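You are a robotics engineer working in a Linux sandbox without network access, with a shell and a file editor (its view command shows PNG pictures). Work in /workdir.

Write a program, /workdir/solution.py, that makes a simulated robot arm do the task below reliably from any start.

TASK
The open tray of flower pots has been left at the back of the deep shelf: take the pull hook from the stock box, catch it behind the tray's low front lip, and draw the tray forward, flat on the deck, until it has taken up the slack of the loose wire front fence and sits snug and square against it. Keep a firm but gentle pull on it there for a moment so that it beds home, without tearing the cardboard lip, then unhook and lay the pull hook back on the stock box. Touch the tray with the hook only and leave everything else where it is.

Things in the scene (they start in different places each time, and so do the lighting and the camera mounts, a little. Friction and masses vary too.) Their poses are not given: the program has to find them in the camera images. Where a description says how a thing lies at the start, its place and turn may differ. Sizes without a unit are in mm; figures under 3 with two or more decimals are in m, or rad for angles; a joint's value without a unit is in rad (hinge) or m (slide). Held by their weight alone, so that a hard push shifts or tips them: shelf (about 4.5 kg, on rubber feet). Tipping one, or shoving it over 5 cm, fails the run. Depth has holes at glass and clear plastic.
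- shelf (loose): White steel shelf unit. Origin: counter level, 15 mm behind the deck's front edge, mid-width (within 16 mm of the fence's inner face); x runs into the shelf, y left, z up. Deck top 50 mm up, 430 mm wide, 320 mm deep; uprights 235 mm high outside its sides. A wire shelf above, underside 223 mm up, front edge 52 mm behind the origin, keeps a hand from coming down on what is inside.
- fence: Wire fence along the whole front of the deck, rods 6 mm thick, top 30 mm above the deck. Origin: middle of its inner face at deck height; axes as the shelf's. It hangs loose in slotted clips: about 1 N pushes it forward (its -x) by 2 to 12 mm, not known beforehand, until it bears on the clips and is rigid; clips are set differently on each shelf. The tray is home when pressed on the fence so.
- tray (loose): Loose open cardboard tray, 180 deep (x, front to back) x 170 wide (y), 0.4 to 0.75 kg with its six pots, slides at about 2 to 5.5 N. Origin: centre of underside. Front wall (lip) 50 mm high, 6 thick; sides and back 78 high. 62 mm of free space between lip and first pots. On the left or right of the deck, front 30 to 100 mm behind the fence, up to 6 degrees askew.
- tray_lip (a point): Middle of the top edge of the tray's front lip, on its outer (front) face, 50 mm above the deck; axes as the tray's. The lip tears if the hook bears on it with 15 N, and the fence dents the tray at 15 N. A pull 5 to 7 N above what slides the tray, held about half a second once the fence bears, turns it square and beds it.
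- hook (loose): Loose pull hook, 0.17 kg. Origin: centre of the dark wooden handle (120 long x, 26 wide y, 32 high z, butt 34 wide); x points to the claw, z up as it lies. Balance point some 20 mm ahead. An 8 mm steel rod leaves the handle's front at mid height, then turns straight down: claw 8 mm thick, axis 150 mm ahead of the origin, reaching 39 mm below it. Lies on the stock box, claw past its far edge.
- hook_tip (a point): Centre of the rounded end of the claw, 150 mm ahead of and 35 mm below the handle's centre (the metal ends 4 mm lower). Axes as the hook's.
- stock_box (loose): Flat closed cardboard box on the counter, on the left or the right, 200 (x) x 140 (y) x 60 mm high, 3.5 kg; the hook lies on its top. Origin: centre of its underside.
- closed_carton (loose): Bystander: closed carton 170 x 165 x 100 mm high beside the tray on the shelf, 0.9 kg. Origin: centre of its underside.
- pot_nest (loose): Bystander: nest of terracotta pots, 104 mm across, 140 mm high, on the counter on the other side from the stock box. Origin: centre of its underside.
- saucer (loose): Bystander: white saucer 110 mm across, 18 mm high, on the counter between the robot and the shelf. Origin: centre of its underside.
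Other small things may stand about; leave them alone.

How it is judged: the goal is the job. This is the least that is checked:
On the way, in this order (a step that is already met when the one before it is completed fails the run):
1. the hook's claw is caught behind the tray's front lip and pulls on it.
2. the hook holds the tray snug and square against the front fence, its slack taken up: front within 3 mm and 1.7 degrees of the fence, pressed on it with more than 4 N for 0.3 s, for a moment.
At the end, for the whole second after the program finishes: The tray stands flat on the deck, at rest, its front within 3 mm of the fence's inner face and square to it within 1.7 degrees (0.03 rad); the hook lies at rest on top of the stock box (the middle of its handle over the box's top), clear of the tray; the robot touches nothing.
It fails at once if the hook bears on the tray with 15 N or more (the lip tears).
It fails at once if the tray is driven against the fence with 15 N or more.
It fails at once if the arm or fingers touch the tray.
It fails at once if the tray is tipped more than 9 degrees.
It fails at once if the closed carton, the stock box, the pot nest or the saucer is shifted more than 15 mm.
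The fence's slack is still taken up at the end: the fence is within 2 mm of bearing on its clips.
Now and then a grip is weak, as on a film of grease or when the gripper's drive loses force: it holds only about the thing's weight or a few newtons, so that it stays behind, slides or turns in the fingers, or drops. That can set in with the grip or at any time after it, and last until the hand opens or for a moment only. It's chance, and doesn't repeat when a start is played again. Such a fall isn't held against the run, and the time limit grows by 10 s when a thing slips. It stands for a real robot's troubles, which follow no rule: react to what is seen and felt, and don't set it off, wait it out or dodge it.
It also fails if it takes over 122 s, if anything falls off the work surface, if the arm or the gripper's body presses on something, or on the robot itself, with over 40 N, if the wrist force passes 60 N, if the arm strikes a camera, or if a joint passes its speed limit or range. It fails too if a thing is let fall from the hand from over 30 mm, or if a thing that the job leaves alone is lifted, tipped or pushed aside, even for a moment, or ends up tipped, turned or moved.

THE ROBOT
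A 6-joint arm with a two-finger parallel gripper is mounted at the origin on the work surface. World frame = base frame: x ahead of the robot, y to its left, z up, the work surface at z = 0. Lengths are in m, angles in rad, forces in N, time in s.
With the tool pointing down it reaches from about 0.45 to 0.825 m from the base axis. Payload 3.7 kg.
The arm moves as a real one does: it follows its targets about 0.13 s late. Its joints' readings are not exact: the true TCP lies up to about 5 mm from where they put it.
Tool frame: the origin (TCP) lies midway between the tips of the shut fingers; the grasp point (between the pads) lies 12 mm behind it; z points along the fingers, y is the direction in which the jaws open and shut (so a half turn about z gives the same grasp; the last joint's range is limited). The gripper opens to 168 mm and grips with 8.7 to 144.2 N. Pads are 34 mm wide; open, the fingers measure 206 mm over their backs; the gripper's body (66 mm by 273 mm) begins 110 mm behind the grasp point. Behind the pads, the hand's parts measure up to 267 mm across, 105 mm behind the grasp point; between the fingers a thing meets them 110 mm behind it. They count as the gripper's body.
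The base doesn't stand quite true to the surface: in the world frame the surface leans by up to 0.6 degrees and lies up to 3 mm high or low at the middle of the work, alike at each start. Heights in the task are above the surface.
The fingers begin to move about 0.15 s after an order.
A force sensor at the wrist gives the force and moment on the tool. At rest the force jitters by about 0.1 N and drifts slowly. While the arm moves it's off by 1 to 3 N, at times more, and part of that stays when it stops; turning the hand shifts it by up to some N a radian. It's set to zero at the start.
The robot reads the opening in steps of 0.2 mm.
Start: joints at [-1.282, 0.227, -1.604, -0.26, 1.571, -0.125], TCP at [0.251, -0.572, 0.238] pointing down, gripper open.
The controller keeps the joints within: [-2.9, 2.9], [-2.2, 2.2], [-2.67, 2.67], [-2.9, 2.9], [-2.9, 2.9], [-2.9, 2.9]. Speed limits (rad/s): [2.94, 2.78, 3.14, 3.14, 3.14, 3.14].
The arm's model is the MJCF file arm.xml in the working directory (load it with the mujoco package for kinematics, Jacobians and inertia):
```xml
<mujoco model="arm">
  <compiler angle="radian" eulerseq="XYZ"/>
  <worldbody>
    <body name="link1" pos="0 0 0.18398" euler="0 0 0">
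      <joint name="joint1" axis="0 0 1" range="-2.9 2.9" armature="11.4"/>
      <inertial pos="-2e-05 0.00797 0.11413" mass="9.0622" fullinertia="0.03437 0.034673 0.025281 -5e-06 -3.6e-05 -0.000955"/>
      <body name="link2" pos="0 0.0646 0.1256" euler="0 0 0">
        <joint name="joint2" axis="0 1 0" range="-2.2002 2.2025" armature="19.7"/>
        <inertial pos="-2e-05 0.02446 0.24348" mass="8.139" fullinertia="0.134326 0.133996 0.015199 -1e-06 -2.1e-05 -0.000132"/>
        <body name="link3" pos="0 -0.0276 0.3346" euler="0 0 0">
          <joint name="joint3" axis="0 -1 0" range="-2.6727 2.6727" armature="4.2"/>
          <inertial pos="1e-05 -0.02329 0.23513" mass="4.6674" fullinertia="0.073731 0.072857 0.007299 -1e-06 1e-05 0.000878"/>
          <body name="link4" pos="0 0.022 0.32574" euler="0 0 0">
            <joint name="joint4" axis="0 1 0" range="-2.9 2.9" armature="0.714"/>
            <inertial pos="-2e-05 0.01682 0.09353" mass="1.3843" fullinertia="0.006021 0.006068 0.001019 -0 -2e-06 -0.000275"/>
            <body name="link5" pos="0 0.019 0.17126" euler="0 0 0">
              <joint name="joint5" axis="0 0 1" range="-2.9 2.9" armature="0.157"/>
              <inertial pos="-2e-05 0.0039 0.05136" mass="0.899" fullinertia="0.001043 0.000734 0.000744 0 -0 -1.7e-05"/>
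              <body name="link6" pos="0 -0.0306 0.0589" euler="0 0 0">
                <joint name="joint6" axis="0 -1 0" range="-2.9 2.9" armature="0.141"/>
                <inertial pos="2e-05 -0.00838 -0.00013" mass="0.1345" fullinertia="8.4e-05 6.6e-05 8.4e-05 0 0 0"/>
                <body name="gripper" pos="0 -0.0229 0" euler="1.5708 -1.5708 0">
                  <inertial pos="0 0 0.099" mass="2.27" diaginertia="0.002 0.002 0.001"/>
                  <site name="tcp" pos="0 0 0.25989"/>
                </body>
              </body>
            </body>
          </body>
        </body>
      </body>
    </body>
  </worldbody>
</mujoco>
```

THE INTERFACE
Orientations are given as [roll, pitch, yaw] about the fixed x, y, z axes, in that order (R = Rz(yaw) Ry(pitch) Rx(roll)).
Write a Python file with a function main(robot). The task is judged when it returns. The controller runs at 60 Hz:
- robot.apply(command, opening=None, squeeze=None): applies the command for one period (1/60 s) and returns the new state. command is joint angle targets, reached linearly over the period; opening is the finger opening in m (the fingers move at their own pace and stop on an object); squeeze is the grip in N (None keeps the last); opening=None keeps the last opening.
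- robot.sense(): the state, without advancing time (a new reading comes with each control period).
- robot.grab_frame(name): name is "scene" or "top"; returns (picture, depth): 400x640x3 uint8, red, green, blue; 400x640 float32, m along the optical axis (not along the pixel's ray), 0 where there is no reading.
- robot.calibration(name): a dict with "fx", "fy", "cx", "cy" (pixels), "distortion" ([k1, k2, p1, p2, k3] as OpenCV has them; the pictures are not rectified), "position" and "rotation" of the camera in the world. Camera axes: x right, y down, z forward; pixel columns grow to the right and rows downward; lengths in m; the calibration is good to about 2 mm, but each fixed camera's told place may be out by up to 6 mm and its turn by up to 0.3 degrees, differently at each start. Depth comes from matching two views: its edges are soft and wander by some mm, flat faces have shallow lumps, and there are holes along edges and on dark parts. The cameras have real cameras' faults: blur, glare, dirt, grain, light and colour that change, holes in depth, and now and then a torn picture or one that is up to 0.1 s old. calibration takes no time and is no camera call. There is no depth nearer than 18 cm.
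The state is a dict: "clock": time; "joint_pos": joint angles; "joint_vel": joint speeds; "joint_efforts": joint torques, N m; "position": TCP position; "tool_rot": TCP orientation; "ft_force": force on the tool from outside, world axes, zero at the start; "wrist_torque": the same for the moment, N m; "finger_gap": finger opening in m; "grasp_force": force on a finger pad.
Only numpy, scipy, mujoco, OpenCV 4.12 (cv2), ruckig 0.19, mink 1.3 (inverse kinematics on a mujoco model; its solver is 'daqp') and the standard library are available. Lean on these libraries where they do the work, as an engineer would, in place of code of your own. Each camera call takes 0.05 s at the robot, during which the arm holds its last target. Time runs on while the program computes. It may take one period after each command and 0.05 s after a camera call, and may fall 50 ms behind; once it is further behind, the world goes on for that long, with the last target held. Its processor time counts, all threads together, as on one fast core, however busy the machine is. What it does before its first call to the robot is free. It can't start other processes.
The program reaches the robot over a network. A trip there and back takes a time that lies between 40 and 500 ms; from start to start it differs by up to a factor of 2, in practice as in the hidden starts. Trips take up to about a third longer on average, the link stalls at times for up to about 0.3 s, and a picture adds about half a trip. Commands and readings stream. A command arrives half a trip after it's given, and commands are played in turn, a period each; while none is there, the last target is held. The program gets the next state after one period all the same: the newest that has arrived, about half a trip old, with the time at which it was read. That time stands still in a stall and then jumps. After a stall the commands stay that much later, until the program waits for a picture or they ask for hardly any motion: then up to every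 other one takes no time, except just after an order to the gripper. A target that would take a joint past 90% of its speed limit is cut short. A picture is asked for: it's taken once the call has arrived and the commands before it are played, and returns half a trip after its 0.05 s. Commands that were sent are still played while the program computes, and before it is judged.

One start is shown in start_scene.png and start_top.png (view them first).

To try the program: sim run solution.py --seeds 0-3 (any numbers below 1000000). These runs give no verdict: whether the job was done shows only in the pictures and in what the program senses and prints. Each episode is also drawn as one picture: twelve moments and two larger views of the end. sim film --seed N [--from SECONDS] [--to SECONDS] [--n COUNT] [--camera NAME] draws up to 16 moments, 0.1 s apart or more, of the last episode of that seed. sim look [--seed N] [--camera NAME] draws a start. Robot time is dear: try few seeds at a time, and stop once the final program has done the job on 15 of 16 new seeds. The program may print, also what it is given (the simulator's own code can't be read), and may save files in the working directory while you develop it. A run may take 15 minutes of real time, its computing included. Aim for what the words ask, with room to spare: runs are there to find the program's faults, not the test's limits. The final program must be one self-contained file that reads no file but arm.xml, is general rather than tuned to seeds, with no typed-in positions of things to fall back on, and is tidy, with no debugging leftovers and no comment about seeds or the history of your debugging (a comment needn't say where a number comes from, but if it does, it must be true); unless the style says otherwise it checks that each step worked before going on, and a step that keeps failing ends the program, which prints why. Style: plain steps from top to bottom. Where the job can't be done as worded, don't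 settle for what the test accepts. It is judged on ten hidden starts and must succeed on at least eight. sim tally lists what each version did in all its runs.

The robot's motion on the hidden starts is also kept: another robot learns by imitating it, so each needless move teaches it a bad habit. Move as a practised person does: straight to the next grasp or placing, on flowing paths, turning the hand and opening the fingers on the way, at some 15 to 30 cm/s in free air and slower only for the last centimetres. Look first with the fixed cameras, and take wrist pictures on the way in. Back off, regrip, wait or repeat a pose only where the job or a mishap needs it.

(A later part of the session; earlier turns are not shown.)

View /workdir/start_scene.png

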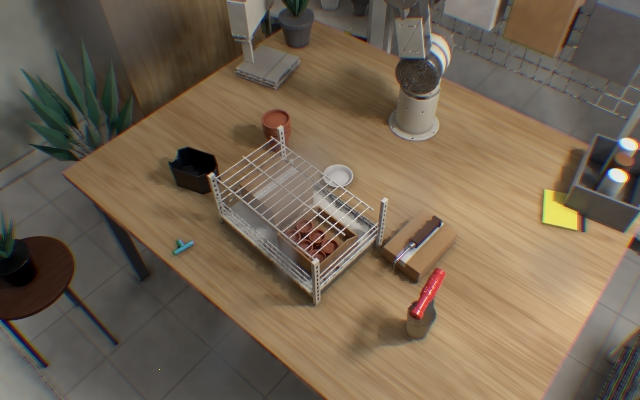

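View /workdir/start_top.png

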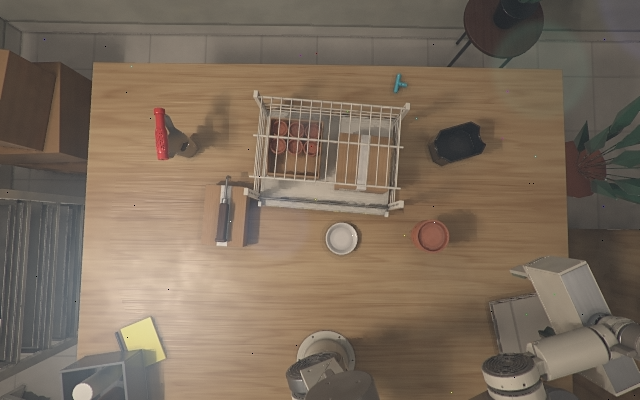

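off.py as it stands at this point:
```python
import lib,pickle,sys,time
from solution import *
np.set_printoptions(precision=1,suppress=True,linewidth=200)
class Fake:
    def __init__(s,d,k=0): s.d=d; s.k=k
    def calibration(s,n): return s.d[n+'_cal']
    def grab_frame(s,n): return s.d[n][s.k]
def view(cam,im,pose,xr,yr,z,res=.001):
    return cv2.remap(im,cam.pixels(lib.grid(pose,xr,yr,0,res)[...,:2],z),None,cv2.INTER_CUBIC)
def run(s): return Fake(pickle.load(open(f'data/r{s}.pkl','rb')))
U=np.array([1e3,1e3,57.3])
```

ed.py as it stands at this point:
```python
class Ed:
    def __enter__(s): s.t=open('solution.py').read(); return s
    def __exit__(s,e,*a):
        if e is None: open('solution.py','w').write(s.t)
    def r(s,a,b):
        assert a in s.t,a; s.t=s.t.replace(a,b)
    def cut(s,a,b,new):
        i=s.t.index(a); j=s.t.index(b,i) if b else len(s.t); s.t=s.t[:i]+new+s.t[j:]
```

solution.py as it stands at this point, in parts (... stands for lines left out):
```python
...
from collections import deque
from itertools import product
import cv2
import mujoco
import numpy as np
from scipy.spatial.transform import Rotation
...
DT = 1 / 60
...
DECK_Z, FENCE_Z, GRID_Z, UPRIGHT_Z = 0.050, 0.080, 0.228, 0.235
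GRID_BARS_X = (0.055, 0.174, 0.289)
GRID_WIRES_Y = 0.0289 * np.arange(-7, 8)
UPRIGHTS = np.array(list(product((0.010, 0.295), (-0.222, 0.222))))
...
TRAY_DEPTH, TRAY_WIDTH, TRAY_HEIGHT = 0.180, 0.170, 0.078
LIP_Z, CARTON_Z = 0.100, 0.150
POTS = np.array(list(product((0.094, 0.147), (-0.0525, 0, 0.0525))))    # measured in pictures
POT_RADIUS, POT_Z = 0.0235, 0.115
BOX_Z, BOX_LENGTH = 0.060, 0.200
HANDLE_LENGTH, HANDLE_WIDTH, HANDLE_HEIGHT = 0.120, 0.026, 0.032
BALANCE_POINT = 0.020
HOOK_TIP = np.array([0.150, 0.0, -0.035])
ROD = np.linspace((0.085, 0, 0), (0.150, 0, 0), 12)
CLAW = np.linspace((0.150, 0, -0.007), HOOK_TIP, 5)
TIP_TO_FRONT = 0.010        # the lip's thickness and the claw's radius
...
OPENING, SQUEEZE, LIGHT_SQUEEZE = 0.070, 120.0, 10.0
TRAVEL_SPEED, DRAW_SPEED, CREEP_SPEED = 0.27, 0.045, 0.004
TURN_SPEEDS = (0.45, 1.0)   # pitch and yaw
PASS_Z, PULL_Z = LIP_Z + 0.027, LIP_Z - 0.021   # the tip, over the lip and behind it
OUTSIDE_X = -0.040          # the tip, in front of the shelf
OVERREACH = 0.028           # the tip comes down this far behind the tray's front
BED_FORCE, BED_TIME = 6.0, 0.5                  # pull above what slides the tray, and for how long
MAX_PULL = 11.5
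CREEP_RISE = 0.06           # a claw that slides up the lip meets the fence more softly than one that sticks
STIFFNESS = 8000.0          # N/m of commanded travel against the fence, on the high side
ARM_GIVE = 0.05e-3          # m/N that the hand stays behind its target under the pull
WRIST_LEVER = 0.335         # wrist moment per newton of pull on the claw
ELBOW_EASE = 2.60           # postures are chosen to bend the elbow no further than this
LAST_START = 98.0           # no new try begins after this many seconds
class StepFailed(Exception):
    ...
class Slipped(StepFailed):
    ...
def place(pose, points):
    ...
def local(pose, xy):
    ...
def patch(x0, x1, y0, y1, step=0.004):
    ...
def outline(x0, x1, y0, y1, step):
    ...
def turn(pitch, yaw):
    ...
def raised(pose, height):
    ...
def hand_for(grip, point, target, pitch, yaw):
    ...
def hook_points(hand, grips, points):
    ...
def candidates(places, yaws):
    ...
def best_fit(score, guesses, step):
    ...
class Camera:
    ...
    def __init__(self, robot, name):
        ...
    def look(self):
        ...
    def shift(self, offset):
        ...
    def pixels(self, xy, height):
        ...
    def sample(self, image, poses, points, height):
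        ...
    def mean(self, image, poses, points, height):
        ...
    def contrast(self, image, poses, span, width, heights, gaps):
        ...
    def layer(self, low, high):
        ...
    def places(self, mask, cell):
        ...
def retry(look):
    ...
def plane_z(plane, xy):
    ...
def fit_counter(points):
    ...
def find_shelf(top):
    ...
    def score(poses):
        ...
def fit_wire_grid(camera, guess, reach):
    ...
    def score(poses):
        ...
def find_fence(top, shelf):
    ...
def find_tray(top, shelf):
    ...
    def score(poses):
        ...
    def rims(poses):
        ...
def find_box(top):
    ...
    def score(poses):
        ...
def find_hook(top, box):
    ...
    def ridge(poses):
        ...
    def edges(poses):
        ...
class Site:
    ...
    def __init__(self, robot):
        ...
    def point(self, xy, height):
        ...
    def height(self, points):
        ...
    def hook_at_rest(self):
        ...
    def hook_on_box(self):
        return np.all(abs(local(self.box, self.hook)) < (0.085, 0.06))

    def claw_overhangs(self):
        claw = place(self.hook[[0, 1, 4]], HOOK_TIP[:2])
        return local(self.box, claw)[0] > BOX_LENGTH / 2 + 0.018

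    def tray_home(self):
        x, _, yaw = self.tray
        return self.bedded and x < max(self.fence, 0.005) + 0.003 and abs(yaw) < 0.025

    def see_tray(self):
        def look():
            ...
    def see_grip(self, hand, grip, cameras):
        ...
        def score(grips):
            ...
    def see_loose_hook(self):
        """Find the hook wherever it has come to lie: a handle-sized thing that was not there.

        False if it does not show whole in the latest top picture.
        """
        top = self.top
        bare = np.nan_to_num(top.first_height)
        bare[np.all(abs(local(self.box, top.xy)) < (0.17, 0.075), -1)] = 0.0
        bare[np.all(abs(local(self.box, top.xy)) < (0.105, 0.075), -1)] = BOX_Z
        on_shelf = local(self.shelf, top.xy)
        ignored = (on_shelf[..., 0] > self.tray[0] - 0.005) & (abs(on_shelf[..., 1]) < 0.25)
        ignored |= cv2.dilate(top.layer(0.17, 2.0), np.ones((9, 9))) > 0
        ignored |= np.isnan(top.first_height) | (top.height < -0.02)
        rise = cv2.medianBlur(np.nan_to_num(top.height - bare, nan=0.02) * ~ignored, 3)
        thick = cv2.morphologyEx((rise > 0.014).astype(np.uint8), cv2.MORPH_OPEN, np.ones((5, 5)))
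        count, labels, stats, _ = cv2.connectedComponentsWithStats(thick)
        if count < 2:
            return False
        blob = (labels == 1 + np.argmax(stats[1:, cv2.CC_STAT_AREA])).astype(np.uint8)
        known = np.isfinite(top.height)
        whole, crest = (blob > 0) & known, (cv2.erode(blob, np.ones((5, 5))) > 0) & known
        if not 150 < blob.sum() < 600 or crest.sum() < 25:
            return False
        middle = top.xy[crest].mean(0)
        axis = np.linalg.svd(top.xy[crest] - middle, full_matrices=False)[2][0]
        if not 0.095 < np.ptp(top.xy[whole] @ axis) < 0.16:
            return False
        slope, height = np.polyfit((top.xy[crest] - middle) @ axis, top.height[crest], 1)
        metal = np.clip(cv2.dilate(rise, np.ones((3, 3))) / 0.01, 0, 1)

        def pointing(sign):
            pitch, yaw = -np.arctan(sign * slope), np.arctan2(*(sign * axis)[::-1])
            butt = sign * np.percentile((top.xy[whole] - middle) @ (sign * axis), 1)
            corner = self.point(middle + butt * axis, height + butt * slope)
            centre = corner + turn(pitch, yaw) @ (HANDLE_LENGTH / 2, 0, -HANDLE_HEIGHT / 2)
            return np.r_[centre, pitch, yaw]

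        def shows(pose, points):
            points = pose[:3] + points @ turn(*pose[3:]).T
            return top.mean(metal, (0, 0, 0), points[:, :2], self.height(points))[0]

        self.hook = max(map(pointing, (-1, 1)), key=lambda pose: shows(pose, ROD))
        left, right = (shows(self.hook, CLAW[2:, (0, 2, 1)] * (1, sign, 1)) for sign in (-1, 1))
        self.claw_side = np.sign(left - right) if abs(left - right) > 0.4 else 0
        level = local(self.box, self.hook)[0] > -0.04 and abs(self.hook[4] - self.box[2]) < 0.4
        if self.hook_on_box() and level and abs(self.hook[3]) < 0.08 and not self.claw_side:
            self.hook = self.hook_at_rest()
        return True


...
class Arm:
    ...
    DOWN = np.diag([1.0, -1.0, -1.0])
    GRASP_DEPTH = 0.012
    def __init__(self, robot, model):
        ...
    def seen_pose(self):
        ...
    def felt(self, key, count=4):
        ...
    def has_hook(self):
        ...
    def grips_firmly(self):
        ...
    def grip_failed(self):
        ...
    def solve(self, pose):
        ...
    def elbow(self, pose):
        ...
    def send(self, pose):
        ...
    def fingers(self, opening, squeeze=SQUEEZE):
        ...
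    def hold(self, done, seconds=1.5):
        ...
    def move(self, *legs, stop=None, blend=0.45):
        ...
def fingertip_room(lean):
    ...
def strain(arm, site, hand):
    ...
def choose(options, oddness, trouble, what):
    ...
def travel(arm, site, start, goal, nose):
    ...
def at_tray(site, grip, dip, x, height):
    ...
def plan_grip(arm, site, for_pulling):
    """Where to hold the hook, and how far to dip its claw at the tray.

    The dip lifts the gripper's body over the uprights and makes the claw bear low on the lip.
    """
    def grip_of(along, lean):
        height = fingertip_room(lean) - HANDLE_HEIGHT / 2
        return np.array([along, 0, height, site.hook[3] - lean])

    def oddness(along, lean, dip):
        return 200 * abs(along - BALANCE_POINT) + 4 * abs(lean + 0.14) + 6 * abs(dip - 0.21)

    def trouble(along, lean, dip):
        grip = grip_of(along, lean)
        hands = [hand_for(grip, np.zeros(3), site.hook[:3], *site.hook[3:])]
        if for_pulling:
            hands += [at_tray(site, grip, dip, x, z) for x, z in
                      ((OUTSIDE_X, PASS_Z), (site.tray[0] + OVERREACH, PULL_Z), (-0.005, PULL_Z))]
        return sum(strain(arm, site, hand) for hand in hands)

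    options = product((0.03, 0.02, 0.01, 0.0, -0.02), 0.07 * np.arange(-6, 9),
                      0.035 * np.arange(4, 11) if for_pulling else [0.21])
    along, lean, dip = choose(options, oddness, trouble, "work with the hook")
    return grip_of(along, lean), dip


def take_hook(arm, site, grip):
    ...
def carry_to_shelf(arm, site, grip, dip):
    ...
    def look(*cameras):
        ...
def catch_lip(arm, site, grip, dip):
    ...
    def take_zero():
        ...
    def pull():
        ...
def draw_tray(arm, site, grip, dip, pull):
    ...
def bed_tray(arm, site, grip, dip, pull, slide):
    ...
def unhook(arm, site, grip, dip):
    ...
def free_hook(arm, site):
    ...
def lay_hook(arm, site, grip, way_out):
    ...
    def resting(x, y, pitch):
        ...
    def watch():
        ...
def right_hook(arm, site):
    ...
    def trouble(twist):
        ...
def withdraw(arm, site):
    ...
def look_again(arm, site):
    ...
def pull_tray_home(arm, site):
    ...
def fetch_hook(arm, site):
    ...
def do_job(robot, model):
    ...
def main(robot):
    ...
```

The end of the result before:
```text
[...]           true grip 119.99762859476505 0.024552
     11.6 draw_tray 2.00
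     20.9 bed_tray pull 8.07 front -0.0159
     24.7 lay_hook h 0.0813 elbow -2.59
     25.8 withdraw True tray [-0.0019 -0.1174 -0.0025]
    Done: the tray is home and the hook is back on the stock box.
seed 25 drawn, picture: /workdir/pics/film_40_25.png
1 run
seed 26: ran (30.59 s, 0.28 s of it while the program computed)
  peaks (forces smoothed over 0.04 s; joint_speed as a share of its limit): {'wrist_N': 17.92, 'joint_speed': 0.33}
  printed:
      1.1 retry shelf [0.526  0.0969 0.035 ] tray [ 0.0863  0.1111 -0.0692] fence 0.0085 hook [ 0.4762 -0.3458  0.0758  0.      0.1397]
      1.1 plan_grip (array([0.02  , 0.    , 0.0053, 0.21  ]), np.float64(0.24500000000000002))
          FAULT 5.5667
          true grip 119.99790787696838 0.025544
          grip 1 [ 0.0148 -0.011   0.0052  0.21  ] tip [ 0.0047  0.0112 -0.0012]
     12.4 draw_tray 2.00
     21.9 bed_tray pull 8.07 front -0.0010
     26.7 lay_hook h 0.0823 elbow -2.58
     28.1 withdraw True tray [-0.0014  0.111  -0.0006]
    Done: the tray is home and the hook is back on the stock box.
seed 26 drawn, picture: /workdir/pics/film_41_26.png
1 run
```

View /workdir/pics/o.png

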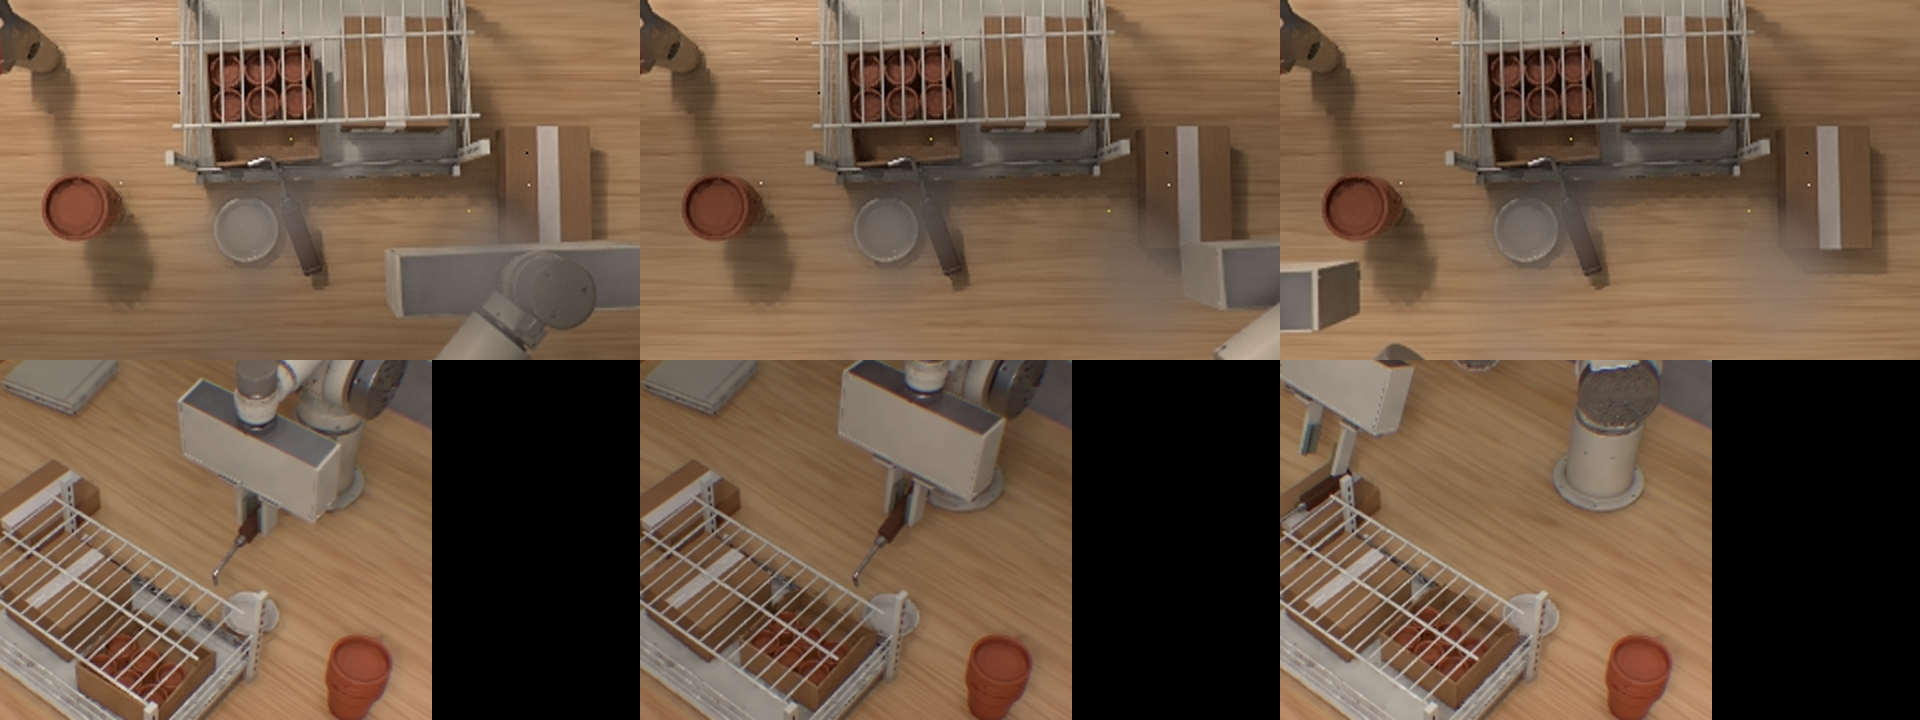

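```bash
cd /workdir; cat > t10.py <<'E'
from off import *
def prof(f,ev,arg):
    if ev=='return' and f.f_code.co_name=='see_loose_hook':
        L=f.f_locals; print('   ',arg,sorted(L['stats'][1:,4].tolist())[-3:], 'axis' in L and np.ptp(L['top'].xy[L['whole']]@L['axis']).round(3),L.get('left'),L.get('right'),L['self'].hook*[1e3,1e3,1e3,57,57] if arg else '')
        ims.append(cv2.resize(np.dstack([np.clip(L['rise']*5000,0,255)]*2+[L['thick']*255])[100:400,100:580].astype(np.uint8),None,fx=1.3,fy=1.3))
ims=[]
for s in (22,18,20,23):
    r=run(s); S=Site(r)
    for k in range(1,len(r.d['top'])-(2 if s!=20 else 1)):
        r.k=k; S.see_tray(); print(s,k,end=''); sys.setprofile(prof); S.see_loose_hook(); sys.setprofile(None)
cv2.imwrite('pics/o.png',np.hstack(ims[:3]))
E
python t10.py
```

```text
22 1    False [54, 496] 0.164 None None 
22 2    False [25, 38, 485] 0.167 None None 
22 3    True [15, 490] 0.156 0.5416667 0.0 [392.5  35.1  37.8 -21.9  19.5]
22 4    True [25, 41, 434] 0.135 1.0 0.040020064 [ 462.3 -385.9   74.4    3.    -2.7]
22 5    True [65, 399] 0.135 0.30051076 0.14406309 [ 468.7 -340.3   77.8    0.   -21. ]
18 1    True [372] 0.137 0.16299058 0.1161468 [325.  278.1  19.   -6.2   3.4]
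18 2    True [35, 348] 0.129 0.068414055 0.11517692 [364.5 415.5  72.1   0.    2.4]
20 1    True [62, 71, 432] 0.135 0.0 0.0017182048 [482.6  68.8  36.9 -24.4 -13. ]
20 2    True [25, 56, 361] 0.123 0.052300576 1.0 [457.2 259.2  70.7   3.6   0.2]
23 1    True [25, 371] 0.141 0.07923706 0.24725334 [360.  265.5  75.    0.    8.5]
```

```bash
cd /workdir; python - <<'E'
from ed import Ed
with Ed() as e:
    e.r("@ axis) < 0.16:","@ axis) < 0.22:"); e.r("blob.sum() < 600","blob.sum() < 700")
    e.r('''        if for_pulling:
            hands +=''','''        if not site.hook_on_box() and site.fingers_blocked(hands[0]):
            return np.inf
        if for_pulling:
            hands +=''')
    e.r("(0.03, 0.02, 0.01, 0.0, -0.02)","(0.045, 0.03, 0.02, 0.01, 0.0, -0.02)")
    e.r("    def tray_home(self)",'''    def fingers_blocked(self, hand):
        """True if the open fingers would come down on something that was there at the start."""
        heights = cv2.medianBlur(np.nan_to_num(self.top.first_height), 3)
        under = self.top.sample(heights, hand[[0, 1, 4]], patch(-0.02, 0.02, -0.055, 0.055), 0.02)
        return under.max() > self.height(hand) - Arm.GRASP_DEPTH

    def tray_home(self)''')
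E
cat > t11.py <<'E'
from off import *
r=run(18); S=Site(r); r.k=1; S.see_tray(); S.see_loose_hook()
r.sense=lambda:r.d['log'][0][2]
arm=Arm(r,mujoco.MjModel.from_xml_path('arm.xml')); print(plan_grip(arm,S,False))
for s in (10,11,12,13):
  S=Site(run(s)); print([int(S.fingers_blocked(np.r_[S.point((.27,y),.018),0,0])) for y in np.arange(-.15,.16,.03)],[int(S.fingers_blocked(np.r_[S.point((.27,y),.021),0,0])) for y in np.arange(-.15,.16,.03)],[int(S.fingers_blocked(np.r_[S.point((S.shelf[0]-.12,y),.021),0,0])) for y in np.arange(-.15,.16,.03)])
E
python t11.py; sed -n '/^class Site/,$p' solution.py | head -330
```

```bash
cd /workdir; sed -n '/- the steps/,$p' solution.py; awk 'length>110{print FNR": "length}' solution.py
```

```text
(array([ 0.,  0.,  0., -0.]), 0.21)
[0, 0, 0, 0, 0, 0, 0, 0, 0, 0, 1] [0, 0, 0, 0, 0, 0, 0, 0, 0, 0, 0] [1, 1, 1, 1, 1, 1, 1, 0, 0, 0, 1]
[0, 0, 0, 0, 0, 0, 0, 0, 0, 0, 0] [0, 0, 0, 0, 0, 0, 0, 0, 0, 0, 0] [0, 1, 1, 1, 1, 1, 1, 1, 0, 0, 0]
[0, 0, 0, 0, 0, 0, 0, 0, 0, 0, 0] [0, 0, 0, 0, 0, 0, 0, 0, 0, 0, 0] [0, 0, 0, 0, 1, 1, 1, 1, 1, 1, 1]
[0, 0, 0, 0, 0, 0, 0, 0, 0, 0, 0] [0, 0, 0, 0, 0, 0, 0, 0, 0, 0, 0] [1, 1, 1, 1, 1, 0, 0, 0, 0, 0, 0]
class Site:
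    """The two cameras and what they have shown of the work."""

    def __init__(self, robot):
        self.top, self.scene = Camera(robot, "top"), Camera(robot, "scene")
        # Each camera's told place is a little out: split their disagreement about the shelf.
        self.shelf = find_shelf(self.top)
        half_miss = (fit_wire_grid(self.scene, self.shelf, 0.021) - self.shelf)[:2] / 2
        self.top.shift(half_miss)
        self.scene.shift(-half_miss)
        self.shelf[:2] += half_miss
        self.counter = (self.top.counter + self.scene.counter) / 2
        level = plane_z(self.counter, self.shelf[:2])
        self.counter[2] += np.clip(level / 3, -0.003, 0.003) - level    # the base is truer than the cameras

        self.fence = find_fence(self.top, self.shelf)
        self.tray = find_tray(self.top, self.shelf)
        self.box = find_box(self.top)
        self.hook = self.hook_at_rest()
        self.claw_side = 0      # 1 or -1 if the hook lies on its side, claw to its left or right
        self.side_error = 0.0   # how far to the right of its readings the cameras see the hand
        self.bedded = False

        frame = [(x + dx, y + dy, z) for x, y in UPRIGHTS for dx in (-0.01, 0.01)
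                 for dy in (-0.007, 0.007) for z in np.linspace(0, UPRIGHT_Z, 24)]
        for front, z in ((-0.02, DECK_Z), (-0.01, FENCE_Z), (0.052, 0.16), (0.052, UPRIGHT_Z)):
            frame += [(x, y, z) for x, y in outline(front, 0.3, -0.22, 0.22, 0.015)]
        self.steel = np.array([self.point(place(self.shelf, p[:2]), p[2]) for p in frame])

    def point(self, xy, height):
        """World point at a height above the counter."""
        return np.r_[xy, plane_z(self.counter, np.asarray(xy)) + height]

    def height(self, points):
        return points[..., 2] - plane_z(self.counter, points[..., :2])

    def hook_at_rest(self):
        """Pose of the hook lying level on the stock box."""
        x, y, yaw = find_hook(self.top, self.box)
        return np.r_[self.point((x, y), BOX_Z + HANDLE_HEIGHT / 2), 0.0, yaw]

    def hook_on_box(self):
        return np.all(abs(local(self.box, self.hook)) < (0.085, 0.06))

    def claw_overhangs(self):
        claw = place(self.hook[[0, 1, 4]], HOOK_TIP[:2])
        return local(self.box, claw)[0] > BOX_LENGTH / 2 + 0.018

    def fingers_blocked(self, hand):
        """True if the open fingers would come down on something that was there at the start."""
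        heights = cv2.medianBlur(np.nan_to_num(self.top.first_height), 3)
        under = self.top.sample(heights, hand[[0, 1, 4]], patch(-0.02, 0.02, -0.055, 0.055), 0.02)
        return under.max() > self.height(hand) - Arm.GRASP_DEPTH

    def tray_home(self):
        x, _, yaw = self.tray
        return self.bedded and x < max(self.fence, 0.005) + 0.003 and abs(yaw) < 0.025

    def see_tray(self):
        def look():
            self.top.look()
            return find_tray(self.top, self.shelf)

        self.tray = retry(look)

    def see_grip(self, hand, grip, cameras):
        """How the hook sits in the hand, from its silhouette in the latest depth pictures."""
        on = np.vstack([ROD, CLAW, np.linspace((-0.05, 0, 0), (0.06, 0, 0), 5)])
        off = np.vstack([ROD + (0, 0.018, 0), ROD - (0, 0.018, 0),
                         np.linspace((0.165, 0, 0.005), (0.165, 0, -0.04), 8)])
        masks = []
        for camera in cameras:
            # The thin rod mostly shows as a hole in depth.
            new = np.isnan(camera.height) | (camera.height > camera.first_height + 0.025)
            new = np.where(np.isnan(camera.first_height), 0.5, new).astype(np.float32)
            masks.append(cv2.GaussianBlur(new, (0, 0), 1.5))

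        def score(grips):
            points = hook_points(hand, grips, np.vstack([on, off]))
            seen = np.mean([cv2.remap(mask, camera.pixels(points[..., :2], self.height(points)),
                                      None, cv2.INTER_LINEAR)
                            for camera, mask in zip(cameras, masks)], 0)
            change = np.minimum(abs(grips - grip) @ (1, 0, 4, 0.1), 0.06) + 3 * abs(grips[:, 1])
            return seen[:, :len(on)].mean(1) - seen[:, len(on):].mean(1) - change

        guesses = np.array(list(product(np.arange(-0.06, 0.061, 0.01), (-0.006, 0, 0.006),
                                        (0.003, 0.015), np.arange(-0.9, 1.7, 0.04) - hand[3])))
        return best_fit(score, guesses, (0.006, 0.004, 0.006, 0.04))[0]

    def see_loose_hook(self):
        """Find the hook wherever it has come to lie: a handle-sized thing that was not there.

        False if it does not show whole in the latest top picture.
        """
        top = self.top
        bare = np.nan_to_num(top.first_height)
        bare[np.all(abs(local(self.box, top.xy)) < (0.17, 0.075), -1)] = 0.0
        bare[np.all(abs(local(self.box, top.xy)) < (0.105, 0.075), -1)] = BOX_Z
        on_shelf = local(self.shelf, top.xy)
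        ignored = (on_shelf[..., 0] > self.tray[0] - 0.005) & (abs(on_shelf[..., 1]) < 0.25)
        ignored |= cv2.dilate(top.layer(0.17, 2.0), np.ones((9, 9))) > 0
        ignored |= np.isnan(top.first_height) | (top.height < -0.02)
        rise = cv2.medianBlur(np.nan_to_num(top.height - bare, nan=0.02) * ~ignored, 3)
        thick = cv2.morphologyEx((rise > 0.014).astype(np.uint8), cv2.MORPH_OPEN, np.ones((5, 5)))
        count, labels, stats, _ = cv2.connectedComponentsWithStats(thick)
        if count < 2:
            return False
        blob = (labels == 1 + np.argmax(stats[1:, cv2.CC_STAT_AREA])).astype(np.uint8)
        known = np.isfinite(top.height)
        whole, crest = (blob > 0) & known, (cv2.erode(blob, np.ones((5, 5))) > 0) & known
        if not 150 < blob.sum() < 700 or crest.sum() < 25:
            return False
        middle = top.xy[crest].mean(0)
        axis = np.linalg.svd(top.xy[crest] - middle, full_matrices=False)[2][0]
        if not 0.095 < np.ptp(top.xy[whole] @ axis) < 0.22:
            return False
        slope, height = np.polyfit((top.xy[crest] - middle) @ axis, top.height[crest], 1)
        metal = np.clip(cv2.dilate(rise, np.ones((3, 3))) / 0.01, 0, 1)

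        def pointing(sign):
            pitch, yaw = -np.arctan(sign * slope), np.arctan2(*(sign * axis)[::-1])
            butt = sign * np.percentile((top.xy[whole] - middle) @ (sign * axis), 1)
            corner = self.point(middle + butt * axis, height + butt * slope)
            centre = corner + turn(pitch, yaw) @ (HANDLE_LENGTH / 2, 0, -HANDLE_HEIGHT / 2)
            return np.r_[centre, pitch, yaw]

        def shows(pose, points):
            points = pose[:3] + points @ turn(*pose[3:]).T
            return top.mean(metal, (0, 0, 0), points[:, :2], self.height(points))[0]

        self.hook = max(map(pointing, (-1, 1)), key=lambda pose: shows(pose, ROD))
        left, right = (shows(self.hook, CLAW[2:, (0, 2, 1)] * (1, sign, 1)) for sign in (-1, 1))
        self.claw_side = np.sign(left - right) if abs(left - right) > 0.4 else 0
        level = local(self.box, self.hook)[0] > -0.04 and abs(self.hook[4] - self.box[2]) < 0.4
        if self.hook_on_box() and level and abs(self.hook[3]) < 0.08 and not self.claw_side:
            self.hook = self.hook_at_rest()
        return True


# ------------------------------------------------------------------ moving

class Arm:
    """Streams hand poses to the robot and keeps its latest readings."""

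    DOWN = np.diag([1.0, -1.0, -1.0])
    GRASP_DEPTH = 0.012

    def __init__(self, robot, model):
        self.robot, self.model, self.data = robot, model, mujoco.MjData(model)
        self.state = robot.sense()
        self.readings = deque([self.state], maxlen=30)
        self.joints = np.array(self.state["joint_pos"])
        self.pose = self.last_held = self.seen_pose()
        self.order = {}
        self.opening = self.squeeze = self.grip = None
        self.grip_in_doubt = False

    def seen_pose(self):
        """The hand pose in the latest reading, which lags the commanded one."""
        R = Rotation.from_euler("xyz", self.state["tool_rot"]).as_matrix()
        _, pitch, yaw = Rotation.from_matrix(R @ self.DOWN).as_euler("xyz")
        return np.r_[self.state["position"] - self.GRASP_DEPTH * R[:, 2], pitch, yaw]

    def felt(self, key, count=4):
        return np.mean([state[key] for state in list(self.readings)[-count:]], 0)

    def has_hook(self):
        return self.state["finger_gap"] > 0.004 and self.opening == 0

    def grips_firmly(self):
        return (HANDLE_WIDTH - 0.003 < self.state["finger_gap"] < HANDLE_HEIGHT + 0.001
                and self.felt("grasp_force") > SQUEEZE / 2)

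    def grip_failed(self):
        """True if the hook is gone, or has been held weakly in all the recent readings."""
        return not self.has_hook() or all(state["grasp_force"] < SQUEEZE / 2 for state in self.readings)

    def solve(self, pose):
        """Joint angles for a hand pose, by Newton steps from the present ones, or None."""
        R = turn(*pose[3:]) @ self.DOWN
        tcp = pose[:3] + self.GRASP_DEPTH * R[:, 2]
        jacobian = np.zeros((6, 6))
        self.data.qpos[:] = self.joints
        for _ in range(40):
            mujoco.mj_kinematics(self.model, self.data)
            mujoco.mj_comPos(self.model, self.data)
            twist = Rotation.from_matrix(R @ self.data.site_xmat[0].reshape(3, 3).T).as_rotvec()
            error = np.r_[tcp - self.data.site_xpos[0], twist]
            if np.linalg.norm(error) < 1e-6:
                in_range = np.all(abs(self.data.qpos) < self.model.jnt_range[:, 1] - 0.015)
                return self.data.qpos.copy() if in_range else None
            mujoco.mj_jacSite(self.model, self.data, jacobian[:3], jacobian[3:], 0)
            step = np.linalg.solve(jacobian, error)
            self.data.qpos += step / max(1, abs(step).max() / 0.3)
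        return None

    def elbow(self, pose):
        """How far the elbow bends for a hand pose."""
        joints = self.solve(pose)
        return np.inf if joints is None else abs(joints[2])

    def send(self, pose):
        """Command a pose for one period. True if a new reading came back."""
        joints = self.solve(pose)
        if joints is None:
            raise StepFailed("the hand cannot reach where it has to go")
        self.pose, self.joints = pose, joints
        self.state = self.robot.apply(joints, **self.order)
        self.order = {}
        fresh = self.state["clock"] > self.readings[-1]["clock"]
        if fresh:
            self.readings.append(self.state)
        if self.has_hook():
            self.last_held = self.state["position"]
            self.grip_in_doubt |= not self.grips_firmly()
        return fresh

    def fingers(self, opening, squeeze=SQUEEZE):
        """Give the gripper an order, which goes out with the next pose."""
        self.opening, self.squeeze = opening, squeeze
        self.order = {"opening": opening, "squeeze": squeeze}

    def hold(self, done, seconds=1.5):
        """Keep still until a condition is met. False if it is not met in time."""
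        for _ in range(round(seconds / DT)):
            if done():
                return True
            self.send(self.pose)
        return False

    def move(self, *legs, stop=None, blend=0.45):
        """Follow (pose, speed) legs with rounded corners. False if `stop` ended the move early."""
        poses, times = [self.pose], [0.0]
        for pose, speed in legs:
            change = pose - poses[-1]
            seconds = max(np.linalg.norm(change[:3]) / speed, *abs(change[3:]) / TURN_SPEEDS, DT)
            times.append(times[-1] + seconds)
            poses.append(pose)
        window = np.hanning(round(blend / DT) + 2)[1:-1]
        trail = deque([self.pose] * len(window), maxlen=len(window))
        now, end = 0.0, times[-1]
        while now < end + blend:
            now += DT
            trail.append([np.interp(min(now, end), times, axis) for axis in np.transpose(poses)])
            self.send(np.average(trail, 0, window))
            if stop and now < end and stop():
                end = now
        return end == times[-1]


def fingertip_room(lean):
    """Height of the grasp point over a surface that keeps the pads' lowest corner clear of it."""
    return Arm.GRASP_DEPTH * np.cos(lean) + 0.017 * abs(np.sin(lean)) + 0.006


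def strain(arm, site, hand):
    """Zero if a hand pose is in easy reach and well clear of the shelf, more the worse it is."""
    steel = (site.steel - hand[:3]) @ turn(*hand[3:])
    body_and_fingers = (((0, 0, 0.18), (0.033, 0.137, 0.075)), ((0, 0, 0.05), (0.017, 0.055, 0.062)))
    room = min(np.linalg.norm(np.maximum(abs(steel - centre) - half, 0), axis=1).min()
               for centre, half in body_and_fingers)
    if room < 0.005:
        return np.inf
    return 100 * max(arm.elbow(hand) - ELBOW_EASE, 0) + 500 * max(0.018 - room, 0)


def choose(options, oddness, trouble, what):
    """The option with the least oddness plus trouble; the costly trouble is worked out lazily."""
    best, least = None, np.inf
    for option in sorted(options, key=lambda option: oddness(*option)):
        if oddness(*option) >= least:
            break
        cost = oddness(*option) + trouble(*option)
        if cost < least:
            best, least = option, cost
    if best is None:
        raise StepFailed(f"the arm has no room to {what}")
    return best


def travel(arm, site, start, goal, nose):
    """Legs across the front of the shelf for a hand that reaches `nose` ahead of its grasp point.

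    The way is straight, but for a bend around an upright and an arch where the elbow needs one.
    """
    corners, limit = [start], -0.03 - nose
    goal_x, goal_y = local(site.shelf, goal)
    for gate in np.sign(goal_y - local(site.shelf, start)[1]) * np.array([-0.28, -0.17, 0.17, 0.28]):
        x, y = local(site.shelf, corners[-1])
        share = (gate - y) / (goal_y - y + 1e-9)
        if 0 < share < 1 and x + share * (goal_x - x) > limit:
            corners.append(corners[-1] + share * (goal - corners[-1]))
            corners[-1][:2] = place(site.shelf, (limit, gate))
    corners = np.array(corners + [goal])
    along = np.r_[0, np.cumsum(np.linalg.norm(np.diff(corners[:, :3], axis=0), axis=1))]
    shares = np.linspace(0.1, 1, 10)
    poses = np.transpose([np.interp(shares * along[-1], along, axis) for axis in corners.T])
    for arch in np.arange(0, 0.11, 0.02):
        way = [raised(pose, arch * np.sin(np.pi * share)) for pose, share in zip(poses, shares)]
        if all(arm.elbow(pose) < ELBOW_EASE + 0.03 for pose in way[:-1]):
            break
    return [(pose, TRAVEL_SPEED) for pose in way]


def at_tray(site, grip, dip, x, height):
    """Hand pose with the hook's tip in line with the middle of the lip, at a shelf x and a height."""
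    target = site.point(place(site.shelf, (x, site.tray[1])), height)
    return hand_for(grip, HOOK_TIP, target, dip, site.shelf[2])


# ------------------------------------------------------------------ the steps

def plan_grip(arm, site, for_pulling):
    """Where to hold the hook, and how far to dip its claw at the tray.

    The dip lifts the gripper's body over the uprights and makes the claw bear low on the lip.
    """
    def grip_of(along, lean):
        height = fingertip_room(lean) - HANDLE_HEIGHT / 2
        return np.array([along, 0, height, site.hook[3] - lean])

    def oddness(along, lean, dip):
        return 200 * abs(along - BALANCE_POINT) + 4 * abs(lean + 0.14) + 6 * abs(dip - 0.21)

    def trouble(along, lean, dip):
        grip = grip_of(along, lean)
        hands = [hand_for(grip, np.zeros(3), site.hook[:3], *site.hook[3:])]
        if not site.hook_on_box() and site.fingers_blocked(hands[0]):
            return np.inf
        if for_pulling:
```

```text
# ------------------------------------------------------------------ the steps

def plan_grip(arm, site, for_pulling):
    """Where to hold the hook, and how far to dip its claw at the tray.

    The dip lifts the gripper's body over the uprights and makes the claw bear low on the lip.
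    """
    def grip_of(along, lean):
        height = fingertip_room(lean) - HANDLE_HEIGHT / 2
        return np.array([along, 0, height, site.hook[3] - lean])

    def oddness(along, lean, dip):
        return 200 * abs(along - BALANCE_POINT) + 4 * abs(lean + 0.14) + 6 * abs(dip - 0.21)

    def trouble(along, lean, dip):
        grip = grip_of(along, lean)
        hands = [hand_for(grip, np.zeros(3), site.hook[:3], *site.hook[3:])]
        if not site.hook_on_box() and site.fingers_blocked(hands[0]):
            return np.inf
        if for_pulling:
            hands += [at_tray(site, grip, dip, x, z) for x, z in
                      ((OUTSIDE_X, PASS_Z), (site.tray[0] + OVERREACH, PULL_Z), (-0.005, PULL_Z))]
        return sum(strain(arm, site, hand) for hand in hands)

    options = product((0.045, 0.03, 0.02, 0.01, 0.0, -0.02), 0.07 * np.arange(-6, 9),
                      0.035 * np.arange(4, 11) if for_pulling else [0.21])
    along, lean, dip = choose(options, oddness, trouble, "work with the hook")
    return grip_of(along, lean), dip


def take_hook(arm, site, grip):
    """Come down on the handle and close the fingers on it."""
    grasp = hand_for(grip, np.zeros(3), site.hook[:3], *site.hook[3:])
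    above = raised(grasp, 0.19 - site.height(grasp))
    arm.fingers(OPENING)
    arm.move(*travel(arm, site, arm.pose, above, 0.03), (raised(grasp, 0.025), 0.2), (grasp, 0.08))
    for _ in range(2):
        arm.fingers(0.0)
        if arm.hold(arm.grips_firmly):
            arm.grip, arm.grip_in_doubt = grip, False
            return
        arm.fingers(OPENING)
        arm.hold(lambda: arm.state["finger_gap"] > HANDLE_WIDTH + 0.02)
    raise Slipped("the fingers get no firm hold of the handle")


def carry_to_shelf(arm, site, grip, dip):
    """Bring the claw in front of the tray and see that the hook still sits as it was taken.

    Returns the grip, corrected by what is seen.
    """
    lifted, outside = raised(arm.pose, 0.06), at_tray(site, grip, dip, OUTSIDE_X, PASS_Z)
    arm.move((lifted, 0.15), *travel(arm, site, lifted, outside, HOOK_TIP[0] - grip[0]),
             stop=lambda: not arm.has_hook())
    if arm.grip_failed():
        raise Slipped("the grip gave way while the hook was carried")

    def look(*cameras):
        cameras[-1].look()
        seen = site.see_grip(arm.pose, grip, cameras)
        site.side_error = seen[1]
        taken_tip, seen_tip = hook_points(arm.pose, [grip, seen], HOOK_TIP)[:, 0]
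        return seen, abs(seen_tip - taken_tip)[[0, 2]].max()

    _, shift = look(site.scene)
    if shift < 0.012 and not arm.grip_in_doubt:
        return grip + (0, site.side_error, 0, 0)
    # One view leaves doubt; two measure the grip well enough to work with.
    arm.grip, shift = look(site.scene, site.top)
    arm.grip_in_doubt = False
    if shift > 0.02:
        raise Slipped("the hook moved in the fingers while it was carried")
    return arm.grip


def catch_lip(arm, site, grip, dip):
    """Reach over the lip and lower the claw behind it. Returns a gauge of the pull on the claw."""
    zero = []

    def take_zero():
        # The readings lag, so the first ones of this move still show the hand at rest.
        if np.linalg.norm(arm.seen_pose()[:3] - start[:3]) < 0.0003 or not zero:
            zero.append(arm.state)
        return arm.grip_failed()

    start, x = arm.pose, site.tray[0] + OVERREACH
    arm.move((at_tray(site, grip, dip, x, PASS_Z), 0.18), (at_tray(site, grip, dip, x, PULL_Z), 0.08),
             stop=take_zero)
    if arm.grip_failed():
        raise Slipped("the grip gave way over the tray")

    # In motion the wrist's moment is much steadier than its force, so the pull is read from that.
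    left = turn(0.0, site.shelf[2])[:, 1]
    ahead = (turn(dip, 0.0) @ (HOOK_TIP - grip[:3]))[0]
    moment_zero = np.median([state["wrist_torque"] @ left for state in zero])
    lift_zero = np.median([state["ft_force"][2] for state in zero])

    def pull():
        moment = arm.felt("wrist_torque", 3) @ left - moment_zero
        return -(moment + ahead * (arm.felt("ft_force", 3)[2] - lift_zero)) / WRIST_LEVER

    return pull


def draw_tray(arm, site, grip, dip, pull):
    """Slide the tray until it is about to meet the fence. Returns the pull that slides it."""
    base = local(site.shelf, at_tray(site, grip, dip, 0.0, PULL_Z))[0]
    lip_x = site.tray[0] + TIP_TO_FRONT
    stroke = site.tray[0] - max(site.fence + 0.001, 0.008)
    x, speed = site.tray[0] + OVERREACH, 0.0
    caught_x, pulls = None, []
    for _ in range(round(8.0 / DT)):
        # The stroke counts from where the lip is felt, or from a cautious guess until it is.
        goal = (lip_x + 0.006 if caught_x is None else max(caught_x, lip_x - 0.007)) - stroke
        speed = min(speed + 0.2 * DT, DRAW_SPEED, np.sqrt(0.2 * max(x - goal, 0)))
        x -= speed * DT
        if not arm.send(at_tray(site, grip, dip, x, PULL_Z)):
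            continue
        if arm.grip_failed():
            raise Slipped("the grip gave way as the tray was drawn")
        seen_x = local(site.shelf, arm.seen_pose())[0] - base
        if caught_x is None and seen_x < lip_x + 0.012 and pull() > 1.0:
            caught_x = seen_x + 0.001
        if caught_x is not None:
            pulls.append(pull())
        if len(pulls) > 30 and np.mean(pulls[-30:]) < 0.4:
            raise Slipped("the claw came off the lip")
        if seen_x < goal + 0.004:
            break
    if caught_x is None and stroke > 0.025:
        raise Slipped("the claw did not catch the lip")
    return np.clip(np.median(pulls or [0]), 2.0, 5.5)


def bed_tray(arm, site, grip, dip, pull, slide):
    """Take up the fence's slack, then keep a firm, gentle pull on the tray for a moment.

    The fence turns rigid without warning and is felt late. So the travel that has been commanded
    but not yet felt is never more than would bring the pull to its goal against a rigid fence.
    """
    base = local(site.shelf, at_tray(site, grip, dip, 0.0, PULL_Z))[0]
    goal = min(slide + BED_FORCE, MAX_PULL)
    x = first_x = local(site.shelf, arm.pose)[0] - base
    due_x = min(site.fence, 0.005) + TIP_TO_FRONT - 0.016       # all the slack is used up by here
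    commanded = deque([np.inf], maxlen=48)
    held = 0.0
    for _ in range(round(35.0 / DT)):
        if not arm.send(at_tray(site, grip, dip, x, PULL_Z + CREEP_RISE * (first_x - x))):
            continue
        if arm.grip_failed():
            raise Slipped("the grip gave way at the fence")
        force = pull()
        held = held + DT if force > goal - 1.0 else 0.0
        if held > BED_TIME:
            arm.grip_in_doubt |= x < due_x
            return
        if x < due_x - 0.015 or abs(arm.joints[2]) > ELBOW_EASE + 0.05:
            break
        commanded.append(x)
        seen_x = local(site.shelf, arm.seen_pose())[0] - base
        unfelt = min(seen_x - x - ARM_GIVE * force, commanded[0] - x)
        step = 0.3 * ((goal - force) / STIFFNESS - unfelt)
        x -= np.clip(step, -CREEP_SPEED * DT if force > goal else 0.0, CREEP_SPEED * DT)
    raise Slipped("the pull never came up against the fence")


def unhook(arm, site, grip, dip):
    """Legs that ease the claw off the lip, lift it out and draw it clear of the shelf."""
    x = local(site.shelf, hook_points(arm.pose, grip, HOOK_TIP)[0, 0])[0]
    return [(at_tray(site, grip, dip, x + 0.010, PULL_Z), 0.04),
            (at_tray(site, grip, dip, x + 0.014, PASS_Z), 0.12),
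            (at_tray(site, grip, dip, OUTSIDE_X, PASS_Z), 0.2)]


def free_hook(arm, site):
    """After a slip: see how the hook hangs now and bring it clear of the tray. Returns the grip."""
    grip, forward = arm.grip, np.r_[turn(0.0, site.shelf[2])[:, 0], 0, 0]
    if site.height(hook_points(arm.pose, grip, HOOK_TIP)[0, 0]) < LIP_Z:
        arm.move((arm.pose + 0.006 * forward, 0.04), (raised(arm.pose + 0.018 * forward, 0.05), 0.1))
    for _ in range(4):
        arm.hold(lambda: np.linalg.norm(arm.seen_pose()[:3] - arm.pose[:3]) < 0.002)
        site.scene.look()
        site.top.look()
        grip = site.see_grip(arm.pose, grip, [site.scene, site.top]) * (1, 0, 1, 1)
        tip = hook_points(arm.pose, grip, HOOK_TIP)[0, 0]
        tip_x, hand_x = local(site.shelf, tip)[0], local(site.shelf, arm.pose)[0]
        if tip_x < OUTSIDE_X + 0.015 or not arm.has_hook():
            return grip
        if site.height(tip) > LIP_Z + 0.012:
            out = arm.pose + (OUTSIDE_X - tip_x) * forward
            rise, = choose([(0.02 * k,) for k in range(7)], lambda rise: 20 * rise,
                           lambda rise: strain(arm, site, raised(out, rise)), "draw the hook out")
            arm.move((raised(out, rise), 0.12))
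            return grip
        # The hook swivels in the fingers with its claw left in the tray: rise around the claw.
        length = np.linalg.norm(tip - arm.pose[:3])
        span = np.sqrt(max(length ** 2 - (arm.pose[2] + 0.055 - tip[2]) ** 2, 0))
        arm.move((raised(arm.pose + (min(tip_x - span, 0.015) - hand_x) * forward, 0.055), 0.1))
    raise StepFailed("the hook does not come free of the tray")


def lay_hook(arm, site, grip, way_out):
    """Carry the hook to the stock box, lower it onto the top and let go."""
    def resting(x, y, pitch):
        """Hand pose with the hook at this pitch touching the box, its claw past the far edge."""
        fulcrum = np.array([BOX_LENGTH / 2 - x, 0, -0.004])
        parts = np.array([(-0.06, 0, -0.016), (0.06, 0, -0.016), HOOK_TIP - (0.006, 0, 0.006)])
        butt, neck, tip = (parts - fulcrum) @ turn(pitch, 0.0).T
        edge = site.point(place(site.box, (BOX_LENGTH / 2 - min(tip[0], 0), y)),
                          BOX_Z - min(butt[2], neck[2], 0))
        return hand_for(grip, fulcrum, edge, pitch, site.box[2])

    pitches = [p for p in 0.07 * np.arange(-4, 24) if -0.5 < p - grip[3] < 0.8]
    x, y, pitch = choose(product((-0.012, -0.028), (0, -0.025, 0.025), pitches),
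                         lambda x, y, pitch: 20 * abs(x) + 20 * abs(y) + 15 * abs(pitch),
                         lambda *spot: strain(arm, site, resting(*spot)), "lay the hook down")
    # A hook that hangs steeply is swung up level over the box's far edge.
    swing = [np.r_[resting(x, y, p)[:3], pitch - grip[3], site.box[2]]
             for p in np.linspace(pitch, min(pitch, 0.14), 1 + round(max(pitch - 0.14, 0) / 0.07))]
    swing[-1] = raised(swing[-1], max(BOX_Z + fingertip_room(swing[-1][3]) - site.height(swing[-1]), 0))
    swing = [raised(pose, 0.001) for pose in swing]

    def watch():
        # Just over the box the grip is eased, so that a hook that has sagged gives way in the fingers.
        if arm.squeeze == SQUEEZE and np.linalg.norm(arm.pose[:3] - swing[0][:3]) < 0.021:
            arm.fingers(0.0, LIGHT_SQUEEZE)
        return not arm.has_hook()

    start = way_out[-1][0] if way_out else arm.pose
    arm.move(*way_out, *travel(arm, site, start, raised(swing[0], 0.07), HOOK_TIP[0] - grip[0]),
             (raised(swing[0], 0.02), 0.15), *[(pose, 0.05) for pose in swing], stop=watch)
    if not arm.has_hook():
        raise Slipped("the hook fell on the way to the stock box")
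    gap = arm.state["finger_gap"]
    arm.fingers(OPENING, LIGHT_SQUEEZE)
    if not arm.hold(lambda: arm.state["finger_gap"] > gap + 0.004):
        raise StepFailed("the fingers do not open")


def right_hook(arm, site):
    """Roll a hook that lies on its side upright: the shut fingers press its overhanging claw down."""
    yaw = site.hook[4]
    spot = site.point(place(site.hook[[0, 1, 4]], (0.156, site.claw_side * 0.036 + site.side_error)),
                      BOX_Z - 0.027 + arm.GRASP_DEPTH)
    away = np.r_[turn(0.0, yaw)[:, 1] * site.claw_side * 0.012, 0, 0]

    def trouble(twist):
        pose = np.r_[spot, 0.0, yaw + twist]
        return np.inf if strain(arm, site, pose) or strain(arm, site, pose + away) > 3 else 0

    twist, = choose([(0.0,), (np.sign(spot[1]) * np.pi / 2,)], abs, trouble, "roll the hook upright")
    down = np.r_[spot, 0.0, yaw + twist]
    arm.fingers(0.0)
    arm.move(*travel(arm, site, arm.pose, raised(down, 0.13), 0.03), (raised(down, 0.055), 0.12),
             (down, 0.01), stop=lambda: arm.felt("ft_force")[2] > 8.0)
    arm.move((raised(arm.pose + away, 0.003), 0.03), (raised(down + away, 0.13), 0.12))
    arm.last_held = site.hook


def withdraw(arm, site):
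    """Lift the open hand and look at the work. True if the claw shows past the box's far edge."""
    arm.move((raised(arm.pose, 0.08), 0.2))
    site.see_tray()
    past_edge = np.all(abs(local(site.box, site.top.xy) - (0.14, 0)) < (0.03, 0.05), -1)
    return site.top.layer(0.025, 0.10)[past_edge].sum() >= 4


def look_again(arm, site):
    """After a mishap: take the arm out of the top camera's way, and find the tray and the hook."""
    arm.fingers(OPENING)
    lost_y = local(site.shelf, arm.last_held)[1]
    side = np.sign(lost_y)
    for y in (lost_y - side * 0.3, -side * 0.4, side * 0.45):
        lifted = raised(arm.pose, max(0.2 - site.height(arm.pose), 0))
        aside = np.r_[site.point(place(site.shelf, (-0.15, y)), 0.22), 0.0, site.shelf[2]]
        arm.move((lifted, 0.2), *travel(arm, site, lifted, aside, 0.03))
        site.see_tray()
        if site.see_loose_hook():
            return
    raise StepFailed("the hook is not to be seen where the hand could take it")


def pull_tray_home(arm, site):
    """The job itself, from taking the hook to laying it back."""
    grip, dip = plan_grip(arm, site, for_pulling=True)
    take_hook(arm, site, grip)
    if arm.state["finger_gap"] > (HANDLE_WIDTH + HANDLE_HEIGHT) / 2:
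        arm.fingers(OPENING)
        raise Slipped("the hook lies on its side")
    grip = carry_to_shelf(arm, site, grip, dip)
    pull = catch_lip(arm, site, grip, dip)
    slide = draw_tray(arm, site, grip, dip, pull)
    bed_tray(arm, site, grip, dip, pull, slide)
    site.bedded = True
    if arm.grip_in_doubt:
        lay_hook(arm, site, free_hook(arm, site), [])
    else:
        lay_hook(arm, site, grip, unhook(arm, site, grip, dip))


def fetch_hook(arm, site):
    """Bring a fallen hook back to the stock box."""
    grip, _ = plan_grip(arm, site, for_pulling=False)
    take_hook(arm, site, grip)
    if site.hook_on_box():
        way_out = [(raised(arm.pose, 0.05), 0.12)]
    else:
        lifted = raised(arm.pose, 0.18 - site.height(arm.pose))
        back = min(-0.17 - local(site.shelf, lifted)[0], 0)
        clear = np.r_[lifted[:3] + turn(0.0, site.shelf[2]) @ (back, 0, 0.02), lifted[3:]]
        way_out = [(lifted, 0.12), (clear, 0.2)]
    lay_hook(arm, site, grip, way_out)


def do_job(robot, model):
    site = retry(lambda: Site(robot))
    arm = Arm(robot, model)
    for _ in range(8):
        try:
            if arm.has_hook():
                lay_hook(arm, site, free_hook(arm, site), [])
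            elif site.claw_side and site.hook_on_box() and site.claw_overhangs():
                right_hook(arm, site)
            elif site.claw_side or not site.hook_on_box():
                fetch_hook(arm, site)
            elif arm.state["clock"] > LAST_START:
                raise StepFailed("there is no time for another pull")
            else:
                pull_tray_home(arm, site)
            if site.bedded and withdraw(arm, site) and site.tray_home():
                return
        except Slipped as mishap:
            print(f"Mishap: {mishap}.")
            arm.hold(lambda: not arm.has_hook(), 0.3)       # emptied fingers take a moment to shut
        if not arm.has_hook():
            look_again(arm, site)
            if site.tray_home() and site.hook_on_box():
                return
    raise StepFailed("the mishaps keep coming")


def main(robot):
    model = mujoco.MjModel.from_xml_path("arm.xml")
    try:
        do_job(robot, model)
        print("Done: the tray is home and the hook is back on the stock box.")
    except StepFailed as reason:
        print(f"Stopped: {reason}.")
```

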